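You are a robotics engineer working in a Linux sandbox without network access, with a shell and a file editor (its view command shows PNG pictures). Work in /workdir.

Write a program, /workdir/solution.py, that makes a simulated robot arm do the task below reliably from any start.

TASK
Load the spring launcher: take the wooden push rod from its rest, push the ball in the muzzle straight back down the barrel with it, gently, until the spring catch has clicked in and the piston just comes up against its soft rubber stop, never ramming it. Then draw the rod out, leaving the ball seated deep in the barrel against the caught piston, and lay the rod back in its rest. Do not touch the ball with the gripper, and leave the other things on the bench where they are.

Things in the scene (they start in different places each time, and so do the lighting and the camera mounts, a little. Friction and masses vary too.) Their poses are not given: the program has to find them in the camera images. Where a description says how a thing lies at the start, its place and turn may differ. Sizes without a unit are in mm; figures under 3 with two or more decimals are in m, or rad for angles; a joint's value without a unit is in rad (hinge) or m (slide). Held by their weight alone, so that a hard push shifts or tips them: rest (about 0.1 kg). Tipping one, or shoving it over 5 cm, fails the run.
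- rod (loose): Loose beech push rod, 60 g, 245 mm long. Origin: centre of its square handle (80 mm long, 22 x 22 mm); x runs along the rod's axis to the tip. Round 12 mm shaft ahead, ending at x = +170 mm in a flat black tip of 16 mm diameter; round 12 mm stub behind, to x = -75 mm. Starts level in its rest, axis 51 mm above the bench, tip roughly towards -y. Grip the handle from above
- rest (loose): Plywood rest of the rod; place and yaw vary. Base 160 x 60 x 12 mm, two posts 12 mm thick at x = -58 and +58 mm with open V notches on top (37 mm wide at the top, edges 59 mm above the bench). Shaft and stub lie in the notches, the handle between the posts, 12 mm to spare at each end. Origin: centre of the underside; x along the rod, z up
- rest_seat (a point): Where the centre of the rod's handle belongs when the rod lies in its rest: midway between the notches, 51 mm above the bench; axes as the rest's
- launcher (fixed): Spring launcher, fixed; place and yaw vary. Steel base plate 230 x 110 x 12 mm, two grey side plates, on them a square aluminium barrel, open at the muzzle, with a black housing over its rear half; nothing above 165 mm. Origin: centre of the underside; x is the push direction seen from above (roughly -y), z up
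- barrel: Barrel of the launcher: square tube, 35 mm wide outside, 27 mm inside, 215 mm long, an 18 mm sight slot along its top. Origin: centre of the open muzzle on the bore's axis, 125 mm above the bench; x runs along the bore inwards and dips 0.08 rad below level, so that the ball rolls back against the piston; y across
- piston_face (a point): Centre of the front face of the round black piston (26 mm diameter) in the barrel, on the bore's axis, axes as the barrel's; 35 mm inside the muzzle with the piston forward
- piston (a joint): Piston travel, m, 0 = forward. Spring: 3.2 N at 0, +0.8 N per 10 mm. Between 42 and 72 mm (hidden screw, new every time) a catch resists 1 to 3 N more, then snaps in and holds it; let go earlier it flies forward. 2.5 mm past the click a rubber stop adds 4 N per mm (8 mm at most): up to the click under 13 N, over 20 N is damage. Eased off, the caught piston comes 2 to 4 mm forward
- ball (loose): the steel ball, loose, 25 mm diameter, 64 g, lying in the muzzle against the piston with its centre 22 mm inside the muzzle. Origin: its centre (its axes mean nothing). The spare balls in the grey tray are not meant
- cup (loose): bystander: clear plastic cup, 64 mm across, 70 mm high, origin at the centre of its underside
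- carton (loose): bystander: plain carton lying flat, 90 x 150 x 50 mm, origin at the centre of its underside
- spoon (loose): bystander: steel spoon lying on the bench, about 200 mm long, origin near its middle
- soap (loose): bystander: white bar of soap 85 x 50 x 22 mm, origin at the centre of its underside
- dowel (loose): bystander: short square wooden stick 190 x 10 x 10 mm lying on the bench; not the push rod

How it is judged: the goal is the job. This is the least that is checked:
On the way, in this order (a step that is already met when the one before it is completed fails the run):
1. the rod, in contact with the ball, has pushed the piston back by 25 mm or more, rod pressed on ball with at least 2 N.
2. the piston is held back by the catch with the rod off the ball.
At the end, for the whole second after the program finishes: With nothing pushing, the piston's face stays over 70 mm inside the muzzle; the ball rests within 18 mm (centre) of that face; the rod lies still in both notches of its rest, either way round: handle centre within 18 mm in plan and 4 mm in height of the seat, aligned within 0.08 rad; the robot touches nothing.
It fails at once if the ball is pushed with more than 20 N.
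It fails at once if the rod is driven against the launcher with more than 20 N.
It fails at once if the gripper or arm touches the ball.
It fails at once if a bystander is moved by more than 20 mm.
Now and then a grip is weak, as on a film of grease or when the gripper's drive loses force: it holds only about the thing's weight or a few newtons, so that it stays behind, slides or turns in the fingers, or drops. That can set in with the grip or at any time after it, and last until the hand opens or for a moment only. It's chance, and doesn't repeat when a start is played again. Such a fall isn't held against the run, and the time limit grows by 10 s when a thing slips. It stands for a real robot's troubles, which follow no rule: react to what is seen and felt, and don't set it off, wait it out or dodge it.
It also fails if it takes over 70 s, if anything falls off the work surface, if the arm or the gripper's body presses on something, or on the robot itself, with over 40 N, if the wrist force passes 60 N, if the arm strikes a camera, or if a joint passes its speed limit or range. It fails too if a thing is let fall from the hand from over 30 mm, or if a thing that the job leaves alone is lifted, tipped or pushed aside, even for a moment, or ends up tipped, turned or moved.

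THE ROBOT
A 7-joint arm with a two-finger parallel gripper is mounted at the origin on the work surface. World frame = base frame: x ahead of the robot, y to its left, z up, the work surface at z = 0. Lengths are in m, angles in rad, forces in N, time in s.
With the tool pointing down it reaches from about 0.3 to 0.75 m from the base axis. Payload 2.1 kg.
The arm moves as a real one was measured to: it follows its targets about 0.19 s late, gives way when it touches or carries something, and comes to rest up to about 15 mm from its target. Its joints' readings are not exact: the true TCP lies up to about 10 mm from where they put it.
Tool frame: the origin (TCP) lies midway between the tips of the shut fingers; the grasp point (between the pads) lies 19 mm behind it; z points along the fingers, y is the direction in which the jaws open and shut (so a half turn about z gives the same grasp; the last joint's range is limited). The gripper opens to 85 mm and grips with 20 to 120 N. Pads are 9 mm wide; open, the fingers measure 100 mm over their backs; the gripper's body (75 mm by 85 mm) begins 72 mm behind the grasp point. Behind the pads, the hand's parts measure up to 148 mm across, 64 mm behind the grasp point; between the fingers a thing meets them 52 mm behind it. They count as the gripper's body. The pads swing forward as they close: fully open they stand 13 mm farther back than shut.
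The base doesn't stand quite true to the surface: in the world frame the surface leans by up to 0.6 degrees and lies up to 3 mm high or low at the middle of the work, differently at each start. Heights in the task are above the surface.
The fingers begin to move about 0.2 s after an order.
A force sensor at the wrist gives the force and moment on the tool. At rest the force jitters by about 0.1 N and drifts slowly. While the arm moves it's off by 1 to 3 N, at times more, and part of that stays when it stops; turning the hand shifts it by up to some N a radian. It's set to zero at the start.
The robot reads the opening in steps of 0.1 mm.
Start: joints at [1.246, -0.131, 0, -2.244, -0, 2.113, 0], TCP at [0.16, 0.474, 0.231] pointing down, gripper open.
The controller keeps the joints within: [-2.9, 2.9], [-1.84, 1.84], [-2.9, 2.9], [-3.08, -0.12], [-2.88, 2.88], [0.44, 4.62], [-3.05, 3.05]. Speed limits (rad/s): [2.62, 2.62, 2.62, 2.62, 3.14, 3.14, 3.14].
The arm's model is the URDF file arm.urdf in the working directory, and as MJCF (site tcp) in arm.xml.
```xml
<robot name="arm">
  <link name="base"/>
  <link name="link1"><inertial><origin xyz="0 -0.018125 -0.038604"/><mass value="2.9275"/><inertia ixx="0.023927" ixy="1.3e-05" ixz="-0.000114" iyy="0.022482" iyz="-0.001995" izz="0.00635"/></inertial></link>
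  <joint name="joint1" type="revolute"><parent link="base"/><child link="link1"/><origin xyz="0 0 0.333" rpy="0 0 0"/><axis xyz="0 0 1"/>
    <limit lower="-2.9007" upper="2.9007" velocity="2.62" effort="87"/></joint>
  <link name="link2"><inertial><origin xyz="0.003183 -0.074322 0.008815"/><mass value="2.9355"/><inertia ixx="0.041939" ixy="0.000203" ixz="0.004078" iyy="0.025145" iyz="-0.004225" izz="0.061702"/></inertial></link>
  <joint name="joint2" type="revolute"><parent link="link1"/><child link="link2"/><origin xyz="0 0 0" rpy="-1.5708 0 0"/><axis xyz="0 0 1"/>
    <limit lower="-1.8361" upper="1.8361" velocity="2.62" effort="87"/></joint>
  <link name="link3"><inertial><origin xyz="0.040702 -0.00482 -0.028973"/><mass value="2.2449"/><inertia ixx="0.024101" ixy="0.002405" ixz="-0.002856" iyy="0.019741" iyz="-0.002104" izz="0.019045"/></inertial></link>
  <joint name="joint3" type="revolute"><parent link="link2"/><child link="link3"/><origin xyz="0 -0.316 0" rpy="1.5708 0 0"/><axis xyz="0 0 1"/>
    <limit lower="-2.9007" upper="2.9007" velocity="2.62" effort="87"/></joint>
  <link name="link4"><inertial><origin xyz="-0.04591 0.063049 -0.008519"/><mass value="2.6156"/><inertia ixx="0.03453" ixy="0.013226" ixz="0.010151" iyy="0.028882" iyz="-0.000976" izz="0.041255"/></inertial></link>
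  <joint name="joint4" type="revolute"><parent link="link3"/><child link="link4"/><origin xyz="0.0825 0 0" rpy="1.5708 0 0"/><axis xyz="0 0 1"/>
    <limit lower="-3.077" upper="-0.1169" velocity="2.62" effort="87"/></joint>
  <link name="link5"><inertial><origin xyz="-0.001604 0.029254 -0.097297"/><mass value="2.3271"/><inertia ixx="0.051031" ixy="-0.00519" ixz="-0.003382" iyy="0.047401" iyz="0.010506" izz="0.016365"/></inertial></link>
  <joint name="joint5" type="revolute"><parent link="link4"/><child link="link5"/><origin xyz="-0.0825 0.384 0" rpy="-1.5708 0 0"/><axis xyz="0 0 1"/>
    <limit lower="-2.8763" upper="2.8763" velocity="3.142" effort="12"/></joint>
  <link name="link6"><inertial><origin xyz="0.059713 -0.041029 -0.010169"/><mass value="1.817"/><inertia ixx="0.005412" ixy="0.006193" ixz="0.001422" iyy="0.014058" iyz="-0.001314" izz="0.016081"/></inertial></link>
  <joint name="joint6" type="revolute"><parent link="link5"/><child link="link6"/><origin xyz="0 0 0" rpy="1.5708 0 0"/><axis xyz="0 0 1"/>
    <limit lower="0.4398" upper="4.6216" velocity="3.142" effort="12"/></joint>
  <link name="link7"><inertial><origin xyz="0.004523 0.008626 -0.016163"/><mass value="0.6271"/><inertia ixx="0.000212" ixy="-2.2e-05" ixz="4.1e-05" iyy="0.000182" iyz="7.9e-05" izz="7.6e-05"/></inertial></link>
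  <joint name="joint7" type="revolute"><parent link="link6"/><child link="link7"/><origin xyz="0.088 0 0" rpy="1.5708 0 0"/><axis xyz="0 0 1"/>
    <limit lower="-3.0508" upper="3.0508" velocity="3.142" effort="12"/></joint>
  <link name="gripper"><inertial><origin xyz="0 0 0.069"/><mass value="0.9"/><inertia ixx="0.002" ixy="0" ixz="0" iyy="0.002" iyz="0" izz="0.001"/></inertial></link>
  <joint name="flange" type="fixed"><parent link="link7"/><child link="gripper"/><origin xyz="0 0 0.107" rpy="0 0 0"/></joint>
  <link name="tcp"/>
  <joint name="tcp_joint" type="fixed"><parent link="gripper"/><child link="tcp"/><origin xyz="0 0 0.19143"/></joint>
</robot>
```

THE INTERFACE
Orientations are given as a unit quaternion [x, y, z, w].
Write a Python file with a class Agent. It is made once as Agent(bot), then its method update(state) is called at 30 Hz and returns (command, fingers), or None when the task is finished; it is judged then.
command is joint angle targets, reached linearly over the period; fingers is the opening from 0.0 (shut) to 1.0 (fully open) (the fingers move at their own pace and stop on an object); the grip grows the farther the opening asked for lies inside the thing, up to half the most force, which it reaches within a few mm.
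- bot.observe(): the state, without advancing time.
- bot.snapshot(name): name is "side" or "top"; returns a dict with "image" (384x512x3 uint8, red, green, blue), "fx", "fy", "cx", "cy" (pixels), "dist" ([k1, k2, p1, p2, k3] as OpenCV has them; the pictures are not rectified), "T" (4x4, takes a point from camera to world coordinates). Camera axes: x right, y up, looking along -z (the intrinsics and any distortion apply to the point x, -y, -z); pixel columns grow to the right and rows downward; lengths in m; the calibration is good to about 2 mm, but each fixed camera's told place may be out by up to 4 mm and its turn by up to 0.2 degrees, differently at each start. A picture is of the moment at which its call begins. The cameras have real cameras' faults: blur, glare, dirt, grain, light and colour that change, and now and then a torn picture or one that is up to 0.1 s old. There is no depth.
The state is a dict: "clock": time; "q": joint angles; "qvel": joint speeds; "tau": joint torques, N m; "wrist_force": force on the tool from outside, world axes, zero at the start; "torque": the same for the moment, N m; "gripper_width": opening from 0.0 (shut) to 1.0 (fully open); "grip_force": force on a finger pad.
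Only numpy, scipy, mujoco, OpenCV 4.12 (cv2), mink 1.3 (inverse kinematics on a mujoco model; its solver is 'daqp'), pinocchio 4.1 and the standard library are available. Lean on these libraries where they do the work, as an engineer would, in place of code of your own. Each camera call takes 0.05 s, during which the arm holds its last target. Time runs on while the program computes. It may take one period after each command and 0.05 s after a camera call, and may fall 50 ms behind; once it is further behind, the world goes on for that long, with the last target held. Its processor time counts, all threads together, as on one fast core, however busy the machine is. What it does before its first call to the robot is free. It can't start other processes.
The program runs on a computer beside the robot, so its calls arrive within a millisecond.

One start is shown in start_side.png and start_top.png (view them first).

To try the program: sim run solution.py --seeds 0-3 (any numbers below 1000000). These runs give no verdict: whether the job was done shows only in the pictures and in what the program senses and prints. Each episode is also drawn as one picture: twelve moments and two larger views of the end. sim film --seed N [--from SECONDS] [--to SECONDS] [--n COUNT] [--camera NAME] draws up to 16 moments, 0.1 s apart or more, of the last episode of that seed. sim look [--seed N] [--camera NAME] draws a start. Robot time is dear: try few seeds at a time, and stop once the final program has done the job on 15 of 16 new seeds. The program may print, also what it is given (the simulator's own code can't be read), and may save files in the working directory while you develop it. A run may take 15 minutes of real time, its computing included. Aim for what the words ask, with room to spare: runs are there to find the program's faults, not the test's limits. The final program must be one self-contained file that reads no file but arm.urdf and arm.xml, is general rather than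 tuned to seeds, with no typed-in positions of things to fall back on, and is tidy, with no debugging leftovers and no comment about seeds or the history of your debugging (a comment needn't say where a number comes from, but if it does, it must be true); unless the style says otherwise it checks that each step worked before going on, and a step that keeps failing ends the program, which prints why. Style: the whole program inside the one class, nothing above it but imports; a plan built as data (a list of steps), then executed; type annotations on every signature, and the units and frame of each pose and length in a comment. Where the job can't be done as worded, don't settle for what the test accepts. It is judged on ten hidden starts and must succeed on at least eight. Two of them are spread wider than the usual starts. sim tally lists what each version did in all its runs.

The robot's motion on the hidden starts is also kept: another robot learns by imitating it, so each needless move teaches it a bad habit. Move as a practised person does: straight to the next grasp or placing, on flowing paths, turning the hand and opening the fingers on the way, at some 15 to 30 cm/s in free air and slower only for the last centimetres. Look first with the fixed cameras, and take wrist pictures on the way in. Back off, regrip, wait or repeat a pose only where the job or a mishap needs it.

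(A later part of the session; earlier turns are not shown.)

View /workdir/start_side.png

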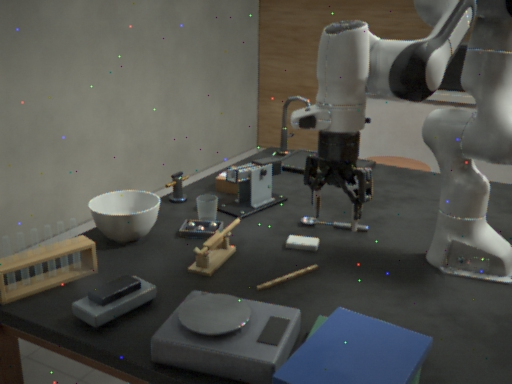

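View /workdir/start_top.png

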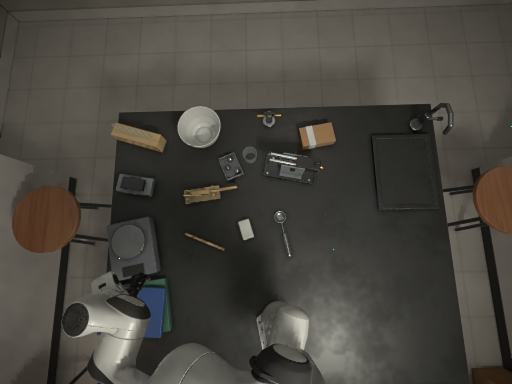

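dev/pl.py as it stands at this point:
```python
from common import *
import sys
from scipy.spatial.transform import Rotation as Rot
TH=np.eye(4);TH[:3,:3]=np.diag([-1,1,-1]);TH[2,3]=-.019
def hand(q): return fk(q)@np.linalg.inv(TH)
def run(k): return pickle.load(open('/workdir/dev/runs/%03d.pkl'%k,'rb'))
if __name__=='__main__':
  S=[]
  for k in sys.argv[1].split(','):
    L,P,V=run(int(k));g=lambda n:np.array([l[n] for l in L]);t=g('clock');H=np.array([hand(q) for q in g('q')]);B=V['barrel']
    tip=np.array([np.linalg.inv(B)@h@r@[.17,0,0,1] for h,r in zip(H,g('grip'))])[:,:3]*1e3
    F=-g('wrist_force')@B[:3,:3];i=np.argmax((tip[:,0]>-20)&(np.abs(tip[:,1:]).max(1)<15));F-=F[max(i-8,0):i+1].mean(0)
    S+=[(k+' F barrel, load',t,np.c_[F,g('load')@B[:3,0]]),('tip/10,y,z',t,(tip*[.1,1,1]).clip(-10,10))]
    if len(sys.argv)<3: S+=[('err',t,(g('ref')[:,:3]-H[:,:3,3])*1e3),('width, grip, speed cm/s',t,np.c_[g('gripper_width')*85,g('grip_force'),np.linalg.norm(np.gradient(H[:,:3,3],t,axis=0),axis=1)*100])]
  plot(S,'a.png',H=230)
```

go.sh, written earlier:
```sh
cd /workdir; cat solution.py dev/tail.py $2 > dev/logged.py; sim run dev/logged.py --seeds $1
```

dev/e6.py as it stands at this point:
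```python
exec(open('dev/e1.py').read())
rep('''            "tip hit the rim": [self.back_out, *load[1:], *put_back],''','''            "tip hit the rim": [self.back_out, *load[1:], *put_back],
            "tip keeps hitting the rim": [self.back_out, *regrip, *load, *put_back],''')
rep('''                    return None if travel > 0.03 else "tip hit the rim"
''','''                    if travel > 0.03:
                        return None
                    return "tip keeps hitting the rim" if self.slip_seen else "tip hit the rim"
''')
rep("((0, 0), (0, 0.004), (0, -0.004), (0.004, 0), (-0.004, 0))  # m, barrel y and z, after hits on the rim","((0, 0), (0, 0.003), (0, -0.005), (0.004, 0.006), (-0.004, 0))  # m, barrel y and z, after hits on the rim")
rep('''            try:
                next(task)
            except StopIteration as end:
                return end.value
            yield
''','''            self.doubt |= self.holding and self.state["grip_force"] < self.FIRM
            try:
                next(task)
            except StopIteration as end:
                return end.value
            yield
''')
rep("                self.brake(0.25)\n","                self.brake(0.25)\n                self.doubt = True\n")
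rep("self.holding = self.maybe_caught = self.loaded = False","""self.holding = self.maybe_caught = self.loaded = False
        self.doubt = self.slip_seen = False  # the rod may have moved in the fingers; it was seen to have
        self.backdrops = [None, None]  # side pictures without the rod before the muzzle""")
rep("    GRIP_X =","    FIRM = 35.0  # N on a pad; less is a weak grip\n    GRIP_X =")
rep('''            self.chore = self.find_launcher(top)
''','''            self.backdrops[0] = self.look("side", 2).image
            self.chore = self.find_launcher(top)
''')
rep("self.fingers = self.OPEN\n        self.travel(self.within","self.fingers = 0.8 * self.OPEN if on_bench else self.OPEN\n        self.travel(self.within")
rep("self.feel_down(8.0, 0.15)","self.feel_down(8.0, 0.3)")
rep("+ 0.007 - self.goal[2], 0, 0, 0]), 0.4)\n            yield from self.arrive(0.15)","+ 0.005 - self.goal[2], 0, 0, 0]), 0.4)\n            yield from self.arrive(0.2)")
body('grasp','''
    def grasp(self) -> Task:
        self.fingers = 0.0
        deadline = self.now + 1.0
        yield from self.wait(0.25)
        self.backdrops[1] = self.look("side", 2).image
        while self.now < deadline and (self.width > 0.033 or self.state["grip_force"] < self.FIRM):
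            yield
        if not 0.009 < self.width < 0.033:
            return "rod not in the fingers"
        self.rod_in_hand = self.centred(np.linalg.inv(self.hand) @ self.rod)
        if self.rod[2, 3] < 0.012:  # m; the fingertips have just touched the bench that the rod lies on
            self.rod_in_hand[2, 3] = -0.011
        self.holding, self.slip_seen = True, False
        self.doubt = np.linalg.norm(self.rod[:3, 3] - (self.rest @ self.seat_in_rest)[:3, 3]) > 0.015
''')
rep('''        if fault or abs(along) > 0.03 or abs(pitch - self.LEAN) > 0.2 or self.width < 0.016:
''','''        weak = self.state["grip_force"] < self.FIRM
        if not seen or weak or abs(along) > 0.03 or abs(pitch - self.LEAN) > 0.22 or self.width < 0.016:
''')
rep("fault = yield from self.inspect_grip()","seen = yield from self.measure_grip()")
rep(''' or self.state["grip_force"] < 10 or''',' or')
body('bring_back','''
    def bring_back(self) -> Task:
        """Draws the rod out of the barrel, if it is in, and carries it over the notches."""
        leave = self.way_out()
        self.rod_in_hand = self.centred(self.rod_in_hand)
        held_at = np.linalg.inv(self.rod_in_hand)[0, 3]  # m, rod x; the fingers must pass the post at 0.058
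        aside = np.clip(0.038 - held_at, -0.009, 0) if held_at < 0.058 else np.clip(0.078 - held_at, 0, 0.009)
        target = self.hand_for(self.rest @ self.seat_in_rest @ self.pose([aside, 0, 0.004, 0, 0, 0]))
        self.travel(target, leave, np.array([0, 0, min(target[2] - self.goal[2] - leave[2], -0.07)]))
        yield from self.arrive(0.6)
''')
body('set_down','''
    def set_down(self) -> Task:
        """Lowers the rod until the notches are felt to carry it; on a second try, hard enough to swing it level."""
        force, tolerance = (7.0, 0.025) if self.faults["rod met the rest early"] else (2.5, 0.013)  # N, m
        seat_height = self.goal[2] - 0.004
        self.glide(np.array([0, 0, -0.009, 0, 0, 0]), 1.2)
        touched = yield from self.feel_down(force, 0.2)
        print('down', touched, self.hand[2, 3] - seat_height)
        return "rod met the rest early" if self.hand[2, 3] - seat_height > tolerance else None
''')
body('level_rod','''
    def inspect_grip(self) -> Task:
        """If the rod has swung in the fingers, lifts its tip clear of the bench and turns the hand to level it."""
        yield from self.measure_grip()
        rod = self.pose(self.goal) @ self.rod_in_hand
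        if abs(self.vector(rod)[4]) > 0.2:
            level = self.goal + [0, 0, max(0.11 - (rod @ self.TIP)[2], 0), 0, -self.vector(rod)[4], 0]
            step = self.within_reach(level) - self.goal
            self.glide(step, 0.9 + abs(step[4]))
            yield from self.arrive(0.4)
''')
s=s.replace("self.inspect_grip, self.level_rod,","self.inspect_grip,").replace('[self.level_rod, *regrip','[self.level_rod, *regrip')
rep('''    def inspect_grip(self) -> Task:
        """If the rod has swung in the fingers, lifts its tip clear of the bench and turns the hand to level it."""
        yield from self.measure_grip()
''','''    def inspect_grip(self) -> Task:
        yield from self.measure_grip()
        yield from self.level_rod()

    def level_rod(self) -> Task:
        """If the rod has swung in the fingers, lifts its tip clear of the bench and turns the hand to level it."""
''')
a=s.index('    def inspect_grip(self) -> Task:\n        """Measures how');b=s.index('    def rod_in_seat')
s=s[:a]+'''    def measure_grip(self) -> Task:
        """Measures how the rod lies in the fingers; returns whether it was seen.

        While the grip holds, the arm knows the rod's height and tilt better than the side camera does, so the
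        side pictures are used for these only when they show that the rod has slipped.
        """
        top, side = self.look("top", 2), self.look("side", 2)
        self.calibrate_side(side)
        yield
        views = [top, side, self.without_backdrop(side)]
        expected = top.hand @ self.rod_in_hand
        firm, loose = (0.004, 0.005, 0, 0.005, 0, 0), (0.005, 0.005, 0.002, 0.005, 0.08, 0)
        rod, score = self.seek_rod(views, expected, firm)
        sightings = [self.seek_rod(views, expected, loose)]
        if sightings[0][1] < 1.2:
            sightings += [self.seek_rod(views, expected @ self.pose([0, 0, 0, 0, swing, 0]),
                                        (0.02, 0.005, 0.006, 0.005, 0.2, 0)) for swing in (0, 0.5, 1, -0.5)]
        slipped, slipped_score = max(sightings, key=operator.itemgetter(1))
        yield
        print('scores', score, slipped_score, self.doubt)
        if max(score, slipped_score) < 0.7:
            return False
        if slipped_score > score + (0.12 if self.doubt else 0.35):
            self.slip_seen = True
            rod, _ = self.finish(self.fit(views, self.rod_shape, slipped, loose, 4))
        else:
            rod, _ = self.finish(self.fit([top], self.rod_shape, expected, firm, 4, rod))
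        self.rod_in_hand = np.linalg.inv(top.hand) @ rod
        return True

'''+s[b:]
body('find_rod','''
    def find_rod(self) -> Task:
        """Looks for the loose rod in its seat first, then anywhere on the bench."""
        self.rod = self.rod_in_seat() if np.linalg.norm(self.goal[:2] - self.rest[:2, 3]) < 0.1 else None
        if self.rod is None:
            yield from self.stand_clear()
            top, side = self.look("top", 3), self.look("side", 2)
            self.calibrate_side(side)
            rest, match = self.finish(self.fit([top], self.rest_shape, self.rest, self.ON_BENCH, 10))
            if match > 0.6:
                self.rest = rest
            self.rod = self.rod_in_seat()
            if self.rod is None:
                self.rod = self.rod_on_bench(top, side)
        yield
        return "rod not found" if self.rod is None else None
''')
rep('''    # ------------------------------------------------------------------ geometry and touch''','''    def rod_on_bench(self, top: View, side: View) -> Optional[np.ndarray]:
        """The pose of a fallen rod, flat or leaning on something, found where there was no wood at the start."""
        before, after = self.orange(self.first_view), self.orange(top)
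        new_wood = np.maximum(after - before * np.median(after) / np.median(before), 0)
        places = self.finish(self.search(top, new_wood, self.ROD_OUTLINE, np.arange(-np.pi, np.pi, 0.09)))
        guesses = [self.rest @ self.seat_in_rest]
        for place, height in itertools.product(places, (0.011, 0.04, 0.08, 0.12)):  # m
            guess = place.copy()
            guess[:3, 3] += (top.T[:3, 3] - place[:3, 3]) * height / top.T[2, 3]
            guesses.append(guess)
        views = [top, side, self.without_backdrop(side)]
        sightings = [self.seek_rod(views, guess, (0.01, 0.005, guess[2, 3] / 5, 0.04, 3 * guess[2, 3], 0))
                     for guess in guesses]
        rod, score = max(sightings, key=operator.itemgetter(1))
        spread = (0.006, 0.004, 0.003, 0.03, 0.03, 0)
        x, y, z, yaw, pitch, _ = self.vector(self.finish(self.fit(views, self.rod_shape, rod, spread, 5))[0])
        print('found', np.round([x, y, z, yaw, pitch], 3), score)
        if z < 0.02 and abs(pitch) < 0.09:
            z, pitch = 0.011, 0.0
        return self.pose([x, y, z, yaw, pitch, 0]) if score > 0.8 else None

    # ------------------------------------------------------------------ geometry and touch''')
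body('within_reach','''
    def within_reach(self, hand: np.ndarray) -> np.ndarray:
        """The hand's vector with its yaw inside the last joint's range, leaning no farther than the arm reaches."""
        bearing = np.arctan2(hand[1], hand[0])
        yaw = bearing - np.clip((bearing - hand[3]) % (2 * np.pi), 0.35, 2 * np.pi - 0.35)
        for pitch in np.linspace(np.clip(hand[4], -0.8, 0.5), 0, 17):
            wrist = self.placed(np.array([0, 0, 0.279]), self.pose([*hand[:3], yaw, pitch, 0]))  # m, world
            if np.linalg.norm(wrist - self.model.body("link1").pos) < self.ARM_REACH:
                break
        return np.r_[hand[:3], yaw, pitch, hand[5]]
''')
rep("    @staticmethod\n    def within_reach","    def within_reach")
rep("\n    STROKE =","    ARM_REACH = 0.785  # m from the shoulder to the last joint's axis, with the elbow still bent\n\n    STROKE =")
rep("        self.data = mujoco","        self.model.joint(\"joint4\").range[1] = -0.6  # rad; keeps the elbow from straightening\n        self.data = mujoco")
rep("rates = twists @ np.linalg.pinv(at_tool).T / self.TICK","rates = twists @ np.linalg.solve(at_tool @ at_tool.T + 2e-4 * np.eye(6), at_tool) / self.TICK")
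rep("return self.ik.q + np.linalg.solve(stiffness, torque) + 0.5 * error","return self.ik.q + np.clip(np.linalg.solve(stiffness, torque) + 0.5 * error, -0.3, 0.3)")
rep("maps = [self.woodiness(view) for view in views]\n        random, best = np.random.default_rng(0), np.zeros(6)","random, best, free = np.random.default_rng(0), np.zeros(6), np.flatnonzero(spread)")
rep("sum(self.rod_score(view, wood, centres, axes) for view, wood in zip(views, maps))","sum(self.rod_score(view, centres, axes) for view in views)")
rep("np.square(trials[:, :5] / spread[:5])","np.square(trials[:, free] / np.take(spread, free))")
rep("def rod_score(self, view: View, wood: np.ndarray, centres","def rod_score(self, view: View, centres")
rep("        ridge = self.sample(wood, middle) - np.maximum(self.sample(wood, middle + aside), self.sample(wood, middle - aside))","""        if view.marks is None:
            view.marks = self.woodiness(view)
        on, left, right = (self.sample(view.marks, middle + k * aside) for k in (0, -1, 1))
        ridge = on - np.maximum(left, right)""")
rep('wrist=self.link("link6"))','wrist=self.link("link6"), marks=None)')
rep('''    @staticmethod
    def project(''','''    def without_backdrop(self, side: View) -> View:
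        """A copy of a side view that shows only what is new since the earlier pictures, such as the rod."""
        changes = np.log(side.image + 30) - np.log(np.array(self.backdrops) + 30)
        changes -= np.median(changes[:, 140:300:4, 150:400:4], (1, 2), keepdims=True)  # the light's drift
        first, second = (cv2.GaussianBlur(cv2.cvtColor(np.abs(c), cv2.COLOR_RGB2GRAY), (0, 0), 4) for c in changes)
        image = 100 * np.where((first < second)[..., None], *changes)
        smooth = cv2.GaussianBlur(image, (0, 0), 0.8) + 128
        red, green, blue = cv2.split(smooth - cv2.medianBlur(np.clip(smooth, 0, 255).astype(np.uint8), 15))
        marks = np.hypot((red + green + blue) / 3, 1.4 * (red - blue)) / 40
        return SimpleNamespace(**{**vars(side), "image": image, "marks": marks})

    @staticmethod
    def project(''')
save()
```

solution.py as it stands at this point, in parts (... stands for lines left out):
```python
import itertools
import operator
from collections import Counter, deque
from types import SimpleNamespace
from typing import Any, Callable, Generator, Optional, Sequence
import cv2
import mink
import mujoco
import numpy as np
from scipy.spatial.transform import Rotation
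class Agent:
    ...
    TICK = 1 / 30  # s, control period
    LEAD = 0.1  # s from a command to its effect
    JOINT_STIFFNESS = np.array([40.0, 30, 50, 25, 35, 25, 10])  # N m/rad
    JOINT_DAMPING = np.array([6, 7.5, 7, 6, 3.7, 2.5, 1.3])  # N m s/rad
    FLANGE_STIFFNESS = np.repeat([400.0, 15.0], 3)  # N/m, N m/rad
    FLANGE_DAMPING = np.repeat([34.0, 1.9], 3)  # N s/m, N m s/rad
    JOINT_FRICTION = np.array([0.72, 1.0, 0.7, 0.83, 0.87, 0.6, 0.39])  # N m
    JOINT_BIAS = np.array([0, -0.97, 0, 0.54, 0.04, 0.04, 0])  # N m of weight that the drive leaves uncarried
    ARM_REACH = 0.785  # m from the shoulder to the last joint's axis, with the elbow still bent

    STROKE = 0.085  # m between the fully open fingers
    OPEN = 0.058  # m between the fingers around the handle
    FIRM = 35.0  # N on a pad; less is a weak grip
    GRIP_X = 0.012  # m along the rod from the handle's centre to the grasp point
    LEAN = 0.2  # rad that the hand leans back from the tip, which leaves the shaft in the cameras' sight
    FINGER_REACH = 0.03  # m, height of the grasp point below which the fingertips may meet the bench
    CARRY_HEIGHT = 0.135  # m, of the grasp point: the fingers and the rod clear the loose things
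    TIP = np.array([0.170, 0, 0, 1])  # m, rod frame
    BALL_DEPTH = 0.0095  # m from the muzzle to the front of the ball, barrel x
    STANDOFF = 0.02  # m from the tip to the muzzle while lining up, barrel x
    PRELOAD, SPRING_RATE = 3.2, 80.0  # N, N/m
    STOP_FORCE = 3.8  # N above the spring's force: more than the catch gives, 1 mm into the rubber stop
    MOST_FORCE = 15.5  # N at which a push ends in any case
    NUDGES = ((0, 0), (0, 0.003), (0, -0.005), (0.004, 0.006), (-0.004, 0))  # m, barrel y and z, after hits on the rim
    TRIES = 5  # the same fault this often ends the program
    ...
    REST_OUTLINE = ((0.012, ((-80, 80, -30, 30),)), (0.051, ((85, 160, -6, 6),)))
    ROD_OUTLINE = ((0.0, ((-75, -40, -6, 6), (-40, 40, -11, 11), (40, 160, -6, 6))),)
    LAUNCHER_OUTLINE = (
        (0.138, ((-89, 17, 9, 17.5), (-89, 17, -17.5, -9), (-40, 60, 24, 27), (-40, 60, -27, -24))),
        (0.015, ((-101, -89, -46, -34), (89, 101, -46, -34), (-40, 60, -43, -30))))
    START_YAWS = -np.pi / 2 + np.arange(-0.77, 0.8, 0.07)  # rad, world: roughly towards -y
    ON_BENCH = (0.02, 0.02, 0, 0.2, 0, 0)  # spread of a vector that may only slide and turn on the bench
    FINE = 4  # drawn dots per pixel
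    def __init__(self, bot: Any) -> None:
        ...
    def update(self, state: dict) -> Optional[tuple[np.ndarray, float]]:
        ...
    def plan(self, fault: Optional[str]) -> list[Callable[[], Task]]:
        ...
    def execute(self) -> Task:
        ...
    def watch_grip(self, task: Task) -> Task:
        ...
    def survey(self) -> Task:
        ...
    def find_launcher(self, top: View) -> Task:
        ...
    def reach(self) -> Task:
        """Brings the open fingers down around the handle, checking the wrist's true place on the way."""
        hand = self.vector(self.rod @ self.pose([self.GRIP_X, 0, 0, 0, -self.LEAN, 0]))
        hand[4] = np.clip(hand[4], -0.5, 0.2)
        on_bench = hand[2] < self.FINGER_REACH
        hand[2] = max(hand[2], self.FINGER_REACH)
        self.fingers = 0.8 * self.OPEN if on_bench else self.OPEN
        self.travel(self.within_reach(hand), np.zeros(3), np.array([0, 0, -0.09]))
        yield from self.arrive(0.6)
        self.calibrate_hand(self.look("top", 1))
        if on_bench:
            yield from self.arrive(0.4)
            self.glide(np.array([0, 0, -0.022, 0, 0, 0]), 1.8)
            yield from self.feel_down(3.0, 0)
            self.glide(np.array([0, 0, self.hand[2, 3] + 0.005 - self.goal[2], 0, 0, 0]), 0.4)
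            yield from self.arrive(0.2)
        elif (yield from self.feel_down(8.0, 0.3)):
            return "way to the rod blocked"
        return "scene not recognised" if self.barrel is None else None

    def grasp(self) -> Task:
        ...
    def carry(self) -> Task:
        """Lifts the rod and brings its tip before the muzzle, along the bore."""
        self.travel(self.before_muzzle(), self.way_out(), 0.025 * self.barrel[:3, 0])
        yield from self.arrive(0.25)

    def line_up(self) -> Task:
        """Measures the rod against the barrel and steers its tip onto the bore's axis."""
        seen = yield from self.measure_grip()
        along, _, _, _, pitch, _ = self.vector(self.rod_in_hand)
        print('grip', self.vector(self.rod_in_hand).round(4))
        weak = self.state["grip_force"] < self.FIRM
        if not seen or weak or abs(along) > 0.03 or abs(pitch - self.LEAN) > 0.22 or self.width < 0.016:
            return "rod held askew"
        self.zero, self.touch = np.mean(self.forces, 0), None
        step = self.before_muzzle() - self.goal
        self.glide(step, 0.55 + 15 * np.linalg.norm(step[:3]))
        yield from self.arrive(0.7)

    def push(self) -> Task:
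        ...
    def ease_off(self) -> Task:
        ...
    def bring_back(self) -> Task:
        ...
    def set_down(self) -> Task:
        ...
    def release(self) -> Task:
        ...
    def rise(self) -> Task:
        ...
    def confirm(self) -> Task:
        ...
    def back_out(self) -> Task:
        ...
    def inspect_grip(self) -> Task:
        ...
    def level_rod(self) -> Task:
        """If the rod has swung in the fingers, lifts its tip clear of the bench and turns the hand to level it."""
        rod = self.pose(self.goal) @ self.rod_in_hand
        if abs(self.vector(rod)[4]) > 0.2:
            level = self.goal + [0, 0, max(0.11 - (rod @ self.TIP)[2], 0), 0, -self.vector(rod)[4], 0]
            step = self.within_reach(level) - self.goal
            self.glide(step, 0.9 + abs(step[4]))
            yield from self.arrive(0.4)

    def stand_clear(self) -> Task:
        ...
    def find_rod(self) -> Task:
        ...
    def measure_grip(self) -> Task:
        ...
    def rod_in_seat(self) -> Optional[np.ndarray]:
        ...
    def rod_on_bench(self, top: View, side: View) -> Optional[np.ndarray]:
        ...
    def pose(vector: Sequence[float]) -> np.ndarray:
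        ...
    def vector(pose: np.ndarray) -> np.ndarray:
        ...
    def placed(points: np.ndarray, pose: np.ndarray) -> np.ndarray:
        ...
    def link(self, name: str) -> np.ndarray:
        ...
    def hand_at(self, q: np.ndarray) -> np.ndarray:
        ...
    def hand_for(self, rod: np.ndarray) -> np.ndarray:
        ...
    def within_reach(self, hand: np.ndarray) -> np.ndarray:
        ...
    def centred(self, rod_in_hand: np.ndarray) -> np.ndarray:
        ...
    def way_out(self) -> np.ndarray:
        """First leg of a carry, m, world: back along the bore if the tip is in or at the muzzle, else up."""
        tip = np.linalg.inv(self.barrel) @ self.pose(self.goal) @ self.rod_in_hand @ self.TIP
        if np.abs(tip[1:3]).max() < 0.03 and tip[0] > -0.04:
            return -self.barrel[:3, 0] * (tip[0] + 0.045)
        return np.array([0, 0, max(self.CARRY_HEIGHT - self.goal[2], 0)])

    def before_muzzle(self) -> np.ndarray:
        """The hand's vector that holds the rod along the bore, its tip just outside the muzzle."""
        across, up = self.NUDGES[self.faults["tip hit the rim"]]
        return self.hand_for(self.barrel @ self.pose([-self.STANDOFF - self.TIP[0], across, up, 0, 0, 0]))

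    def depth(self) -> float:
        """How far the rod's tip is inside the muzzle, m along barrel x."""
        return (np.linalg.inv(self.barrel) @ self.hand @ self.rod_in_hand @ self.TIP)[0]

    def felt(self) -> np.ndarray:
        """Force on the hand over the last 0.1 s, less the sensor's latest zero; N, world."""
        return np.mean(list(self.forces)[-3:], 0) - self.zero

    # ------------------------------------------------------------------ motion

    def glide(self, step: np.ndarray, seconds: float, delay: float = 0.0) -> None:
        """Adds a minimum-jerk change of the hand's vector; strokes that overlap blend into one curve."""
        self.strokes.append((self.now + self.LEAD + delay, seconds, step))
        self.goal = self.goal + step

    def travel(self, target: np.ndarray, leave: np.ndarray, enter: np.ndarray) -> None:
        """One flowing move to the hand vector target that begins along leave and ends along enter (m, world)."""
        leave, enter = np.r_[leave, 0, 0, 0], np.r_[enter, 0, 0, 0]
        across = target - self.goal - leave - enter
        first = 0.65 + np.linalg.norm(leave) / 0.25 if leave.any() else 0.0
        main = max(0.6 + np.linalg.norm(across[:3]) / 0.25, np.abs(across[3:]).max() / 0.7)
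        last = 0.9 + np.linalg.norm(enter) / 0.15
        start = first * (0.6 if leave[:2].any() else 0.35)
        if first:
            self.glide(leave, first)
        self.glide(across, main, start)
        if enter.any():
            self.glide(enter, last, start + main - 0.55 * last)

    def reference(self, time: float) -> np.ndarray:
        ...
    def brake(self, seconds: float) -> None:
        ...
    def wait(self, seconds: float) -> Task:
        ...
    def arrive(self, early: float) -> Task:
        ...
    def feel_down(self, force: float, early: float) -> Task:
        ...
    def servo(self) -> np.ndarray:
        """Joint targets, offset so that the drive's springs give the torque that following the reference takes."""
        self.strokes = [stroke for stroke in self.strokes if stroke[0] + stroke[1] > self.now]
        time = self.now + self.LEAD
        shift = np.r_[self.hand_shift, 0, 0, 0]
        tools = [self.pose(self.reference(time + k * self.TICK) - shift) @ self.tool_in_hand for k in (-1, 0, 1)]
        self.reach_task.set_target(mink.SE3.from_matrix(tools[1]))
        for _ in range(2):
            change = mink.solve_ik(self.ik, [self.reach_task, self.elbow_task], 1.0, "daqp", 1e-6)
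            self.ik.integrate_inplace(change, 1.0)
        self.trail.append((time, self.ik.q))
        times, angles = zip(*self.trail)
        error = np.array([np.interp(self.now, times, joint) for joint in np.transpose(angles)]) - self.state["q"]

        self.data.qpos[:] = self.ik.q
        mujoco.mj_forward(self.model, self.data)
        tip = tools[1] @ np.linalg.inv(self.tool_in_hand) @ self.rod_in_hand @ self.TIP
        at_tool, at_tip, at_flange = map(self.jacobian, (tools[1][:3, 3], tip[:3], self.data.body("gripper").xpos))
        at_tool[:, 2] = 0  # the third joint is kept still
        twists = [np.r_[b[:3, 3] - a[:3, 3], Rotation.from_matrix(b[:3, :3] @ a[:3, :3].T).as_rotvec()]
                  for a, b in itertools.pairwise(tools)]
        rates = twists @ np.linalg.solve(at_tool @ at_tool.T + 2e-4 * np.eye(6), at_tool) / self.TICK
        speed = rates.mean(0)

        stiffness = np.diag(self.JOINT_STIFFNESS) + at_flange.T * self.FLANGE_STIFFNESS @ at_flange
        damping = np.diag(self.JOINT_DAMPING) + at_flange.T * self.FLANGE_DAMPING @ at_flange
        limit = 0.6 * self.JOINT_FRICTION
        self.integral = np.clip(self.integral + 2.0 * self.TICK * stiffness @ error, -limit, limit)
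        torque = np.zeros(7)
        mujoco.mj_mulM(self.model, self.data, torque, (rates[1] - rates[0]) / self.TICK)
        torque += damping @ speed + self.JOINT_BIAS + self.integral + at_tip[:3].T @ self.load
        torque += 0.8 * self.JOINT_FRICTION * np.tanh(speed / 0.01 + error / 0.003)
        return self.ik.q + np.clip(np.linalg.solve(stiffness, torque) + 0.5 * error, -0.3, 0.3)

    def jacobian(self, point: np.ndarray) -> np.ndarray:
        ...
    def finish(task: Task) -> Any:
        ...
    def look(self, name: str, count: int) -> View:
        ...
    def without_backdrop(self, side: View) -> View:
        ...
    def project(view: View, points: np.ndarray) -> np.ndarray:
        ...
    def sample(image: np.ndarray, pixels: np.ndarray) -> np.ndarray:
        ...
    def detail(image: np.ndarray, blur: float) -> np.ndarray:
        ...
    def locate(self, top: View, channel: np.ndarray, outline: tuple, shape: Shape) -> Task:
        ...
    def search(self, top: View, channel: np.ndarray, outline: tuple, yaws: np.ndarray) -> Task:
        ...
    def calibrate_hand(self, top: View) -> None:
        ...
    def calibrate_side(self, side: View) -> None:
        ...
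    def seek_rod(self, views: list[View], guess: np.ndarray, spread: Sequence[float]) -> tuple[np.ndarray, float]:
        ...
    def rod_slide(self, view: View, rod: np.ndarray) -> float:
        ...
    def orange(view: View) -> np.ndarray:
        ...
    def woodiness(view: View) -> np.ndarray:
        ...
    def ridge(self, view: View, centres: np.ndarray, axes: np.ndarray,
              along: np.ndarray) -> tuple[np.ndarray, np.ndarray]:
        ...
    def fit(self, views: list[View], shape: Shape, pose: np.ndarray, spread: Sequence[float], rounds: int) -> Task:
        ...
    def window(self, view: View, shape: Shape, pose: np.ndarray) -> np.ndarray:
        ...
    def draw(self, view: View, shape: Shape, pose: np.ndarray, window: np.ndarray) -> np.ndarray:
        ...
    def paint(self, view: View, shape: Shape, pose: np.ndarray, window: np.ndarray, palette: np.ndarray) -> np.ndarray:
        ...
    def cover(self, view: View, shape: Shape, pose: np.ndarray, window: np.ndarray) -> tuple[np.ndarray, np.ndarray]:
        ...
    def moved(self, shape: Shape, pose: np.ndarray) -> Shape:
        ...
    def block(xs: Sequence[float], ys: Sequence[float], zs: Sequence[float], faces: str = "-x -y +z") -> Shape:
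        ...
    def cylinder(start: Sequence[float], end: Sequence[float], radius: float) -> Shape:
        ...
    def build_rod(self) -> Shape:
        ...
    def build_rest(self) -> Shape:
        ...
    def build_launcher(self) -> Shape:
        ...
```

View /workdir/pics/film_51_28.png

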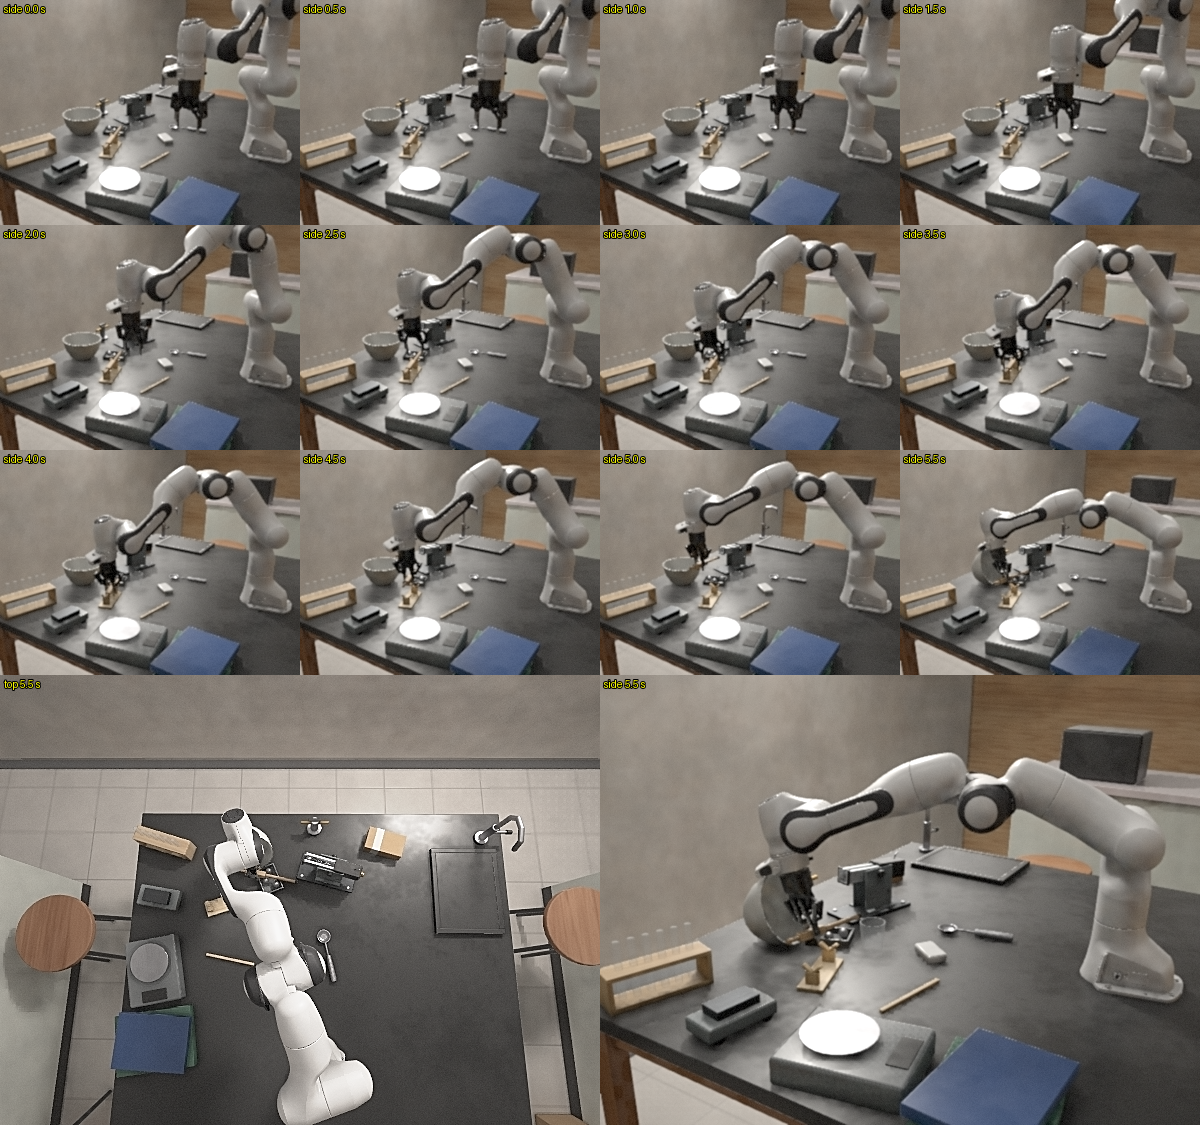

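```bash
cd /workdir; cat > dev/e10.py <<'E'
exec(open('dev/e1.py').read())
rep("return self.ik.q + np.clip(np.linalg.solve(stiffness, torque) + 0.5 * error, -0.3, 0.3)","return self.ik.q + np.linalg.solve(stiffness, torque) + 0.5 * error")
body('within_reach','''
    def stretch(self, hand: np.ndarray) -> float:
        """Distance (m) from the shoulder to the wrist's bend on the last joint's axis, for a vector of the hand."""
        return np.linalg.norm(self.placed(np.array([0, 0, 0.279]), self.pose(hand)) - self.model.body("link1").pos)

    def within_reach(self, hand: np.ndarray) -> np.ndarray:
        """The hand's vector with its yaw inside the last joint's range, leaning no farther than the arm reaches."""
        bearing = np.arctan2(hand[1], hand[0])
        yaw = bearing - np.clip((bearing - hand[3]) % (2 * np.pi), 0.35, 2 * np.pi - 0.35)
        for pitch in np.linspace(np.clip(hand[4], -0.8, 0.5), 0, 17):
            choice = np.r_[hand[:3], yaw, pitch, hand[5]]
            if self.stretch(choice) < self.FAR_STRETCH:
                break
        return choice
''')
body('before_muzzle','''
    def before_muzzle(self) -> np.ndarray:
        """The hand's vector that holds the rod along the bore, its tip just outside the muzzle.

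        At a far launcher the hand rolls about the rod towards the robot, which keeps the elbow bent.
        """
        across, up = self.NUDGES[self.faults["tip hit the rim"]]
        for roll in np.arange(0, 0.45, 0.01):
            rod = self.barrel @ self.pose([-self.STANDOFF - self.TIP[0], across, up, 0, 0, roll])
            hand = self.vector(rod @ np.linalg.inv(self.rod_in_hand))
            if self.stretch(hand) < self.EASY_STRETCH:
                break
        return self.within_reach(hand)
''')
rep("    ARM_REACH = 0.785  # m from the shoulder to the last joint's axis, with the elbow still bent","    EASY_STRETCH, FAR_STRETCH, FULL_STRETCH = 0.73, 0.775, 0.81  # m from the shoulder to the wrist")
rep("        main = max(0.6 + np.linalg.norm(across[:3]) / 0.25, np.abs(across[3:]).max() / 0.7)\n","""        ends = [self.stretch(self.goal + leave), self.stretch(target - enter)]
        elbow_turn = 2 * np.ptp(np.arccos(np.minimum(np.divide(ends, self.FULL_STRETCH), 1)))  # rad, roughly
        main = max(0.6 + np.linalg.norm(across[:3]) / 0.24, max(*np.abs(across[3:]), elbow_turn) / 0.6)
""")
rep("    def travel(self, target: np.ndarray, leave: np.ndarray, enter: np.ndarray) -> None:","    def travel(self, target: np.ndarray, leave: np.ndarray, enter: np.ndarray) -> None:")
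save()
E
python dev/e10.py; bash dev/go.sh 28-31 | grep -v -e locate -e drawn -e seek -e printed -e '  side'; cd dev; python pl.py 33,34
```

View /workdir/dev/a.png

```text
seed 28: ran (18.87 s, 0.17 s of it while the program computed)
  peaks (forces smoothed over 0.04 s; joint_speed as a share of its limit): {'wrist_N': 14.21, 'joint_speed': 0.29}
    cap [-0.008  0.003  0.   ] 0.5398981
    GRIP weak 4.26 13.5
    GRIP ends 4.33 62.4
    scores 1.2631162 1.6500143 True
    grip [-1.240e-02 -2.000e-03  9.000e-04  4.000e-04  2.866e-01  1.000e-04]
    touch 0.008784858673143325
    stop 0.07575323585932851 14.210573943946004 1.0776574878808276
    eased 1.110582910928705
    down True -0.00012459291762419167
    seat [-0.0025  0.0041  0.0006 -0.0145  0.      0.    ] 0.9309279 0.97059023
    17.6 s: the launcher is loaded and the rod is back in its rest.
    log 36
seed 29: ran (17.51 s, 0.11 s of it while the program computed)
  peaks (forces smoothed over 0.04 s; joint_speed as a share of its limit): {'wrist_N': 11.86, 'joint_speed': 0.38}
    cap [-0.005  0.     0.   ] 0.5080539
    scores 1.8908141 1.9010279 False
    grip [-1.440e-02 -2.800e-03  3.500e-03  7.000e-04  1.994e-01  1.000e-04]
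    touch 0.009136036857154584
    stop 0.05286351225297868 10.90359888947381 -0.326975269843482
    eased -1.3072329923633264
    down True 5.3329271296656544e-05
    seat [ 0.0035  0.0023  0.0024 -0.0233  0.      0.    ] 1.0055791 1.0890099
    16.2 s: the launcher is loaded and the rod is back in its rest.
    log 33
seed 30: ran (17.28 s, 0.22 s of it while the program computed)
  peaks (forces smoothed over 0.04 s; joint_speed as a share of its limit): {'wrist_N': 13.09, 'joint_speed': 0.24}
    cap [-0.009 -0.003  0.   ] 0.56067085
    GRIP weak 4.22 21.6
    GRIP ends 4.32 54.3
    scores 1.195853 1.6716688 True
    grip [-1.17e-02  1.70e-03  1.80e-03  1.30e-03  3.28e-01  2.00e-04]
    touch 0.010820357162983907
    stop 0.06039391384280565 12.492609456922663 0.3708704681182091
    eased -0.13388592341796432
    down True 0.0014411111680069644
    seat [-0.0005  0.0007  0.0014 -0.0128  0.      0.    ] 1.0708995 1.0861824
    16.0 s: the launcher is loaded and the rod is back in its rest.
    log 35
seed 31: ran (16.87 s, 0.11 s of it while the program computed)
  peaks (forces smoothed over 0.04 s; joint_speed as a share of its limit): {'wrist_N': 11.83, 'joint_speed': 0.25}
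    cap [-0.001  0.     0.   ] 0.5123421
    scores 1.6677468 1.7129087 False
    grip [-8.500e-03  1.600e-03  2.400e-03  4.000e-04  1.997e-01  1.000e-04]
    touch 0.012966496371201841
    stop 0.052281290550545395 11.148334959795612 -0.11523473196807887
    eased -1.287386709327481
    down True 0.00012679695745423242
    seat [-0.0045 -0.0004 -0.0017  0.0051  0.      0.    ] 0.66149586 0.67902976
    15.6 s: the launcher is loaded and the rod is back in its rest.
    log 34
4 run
```

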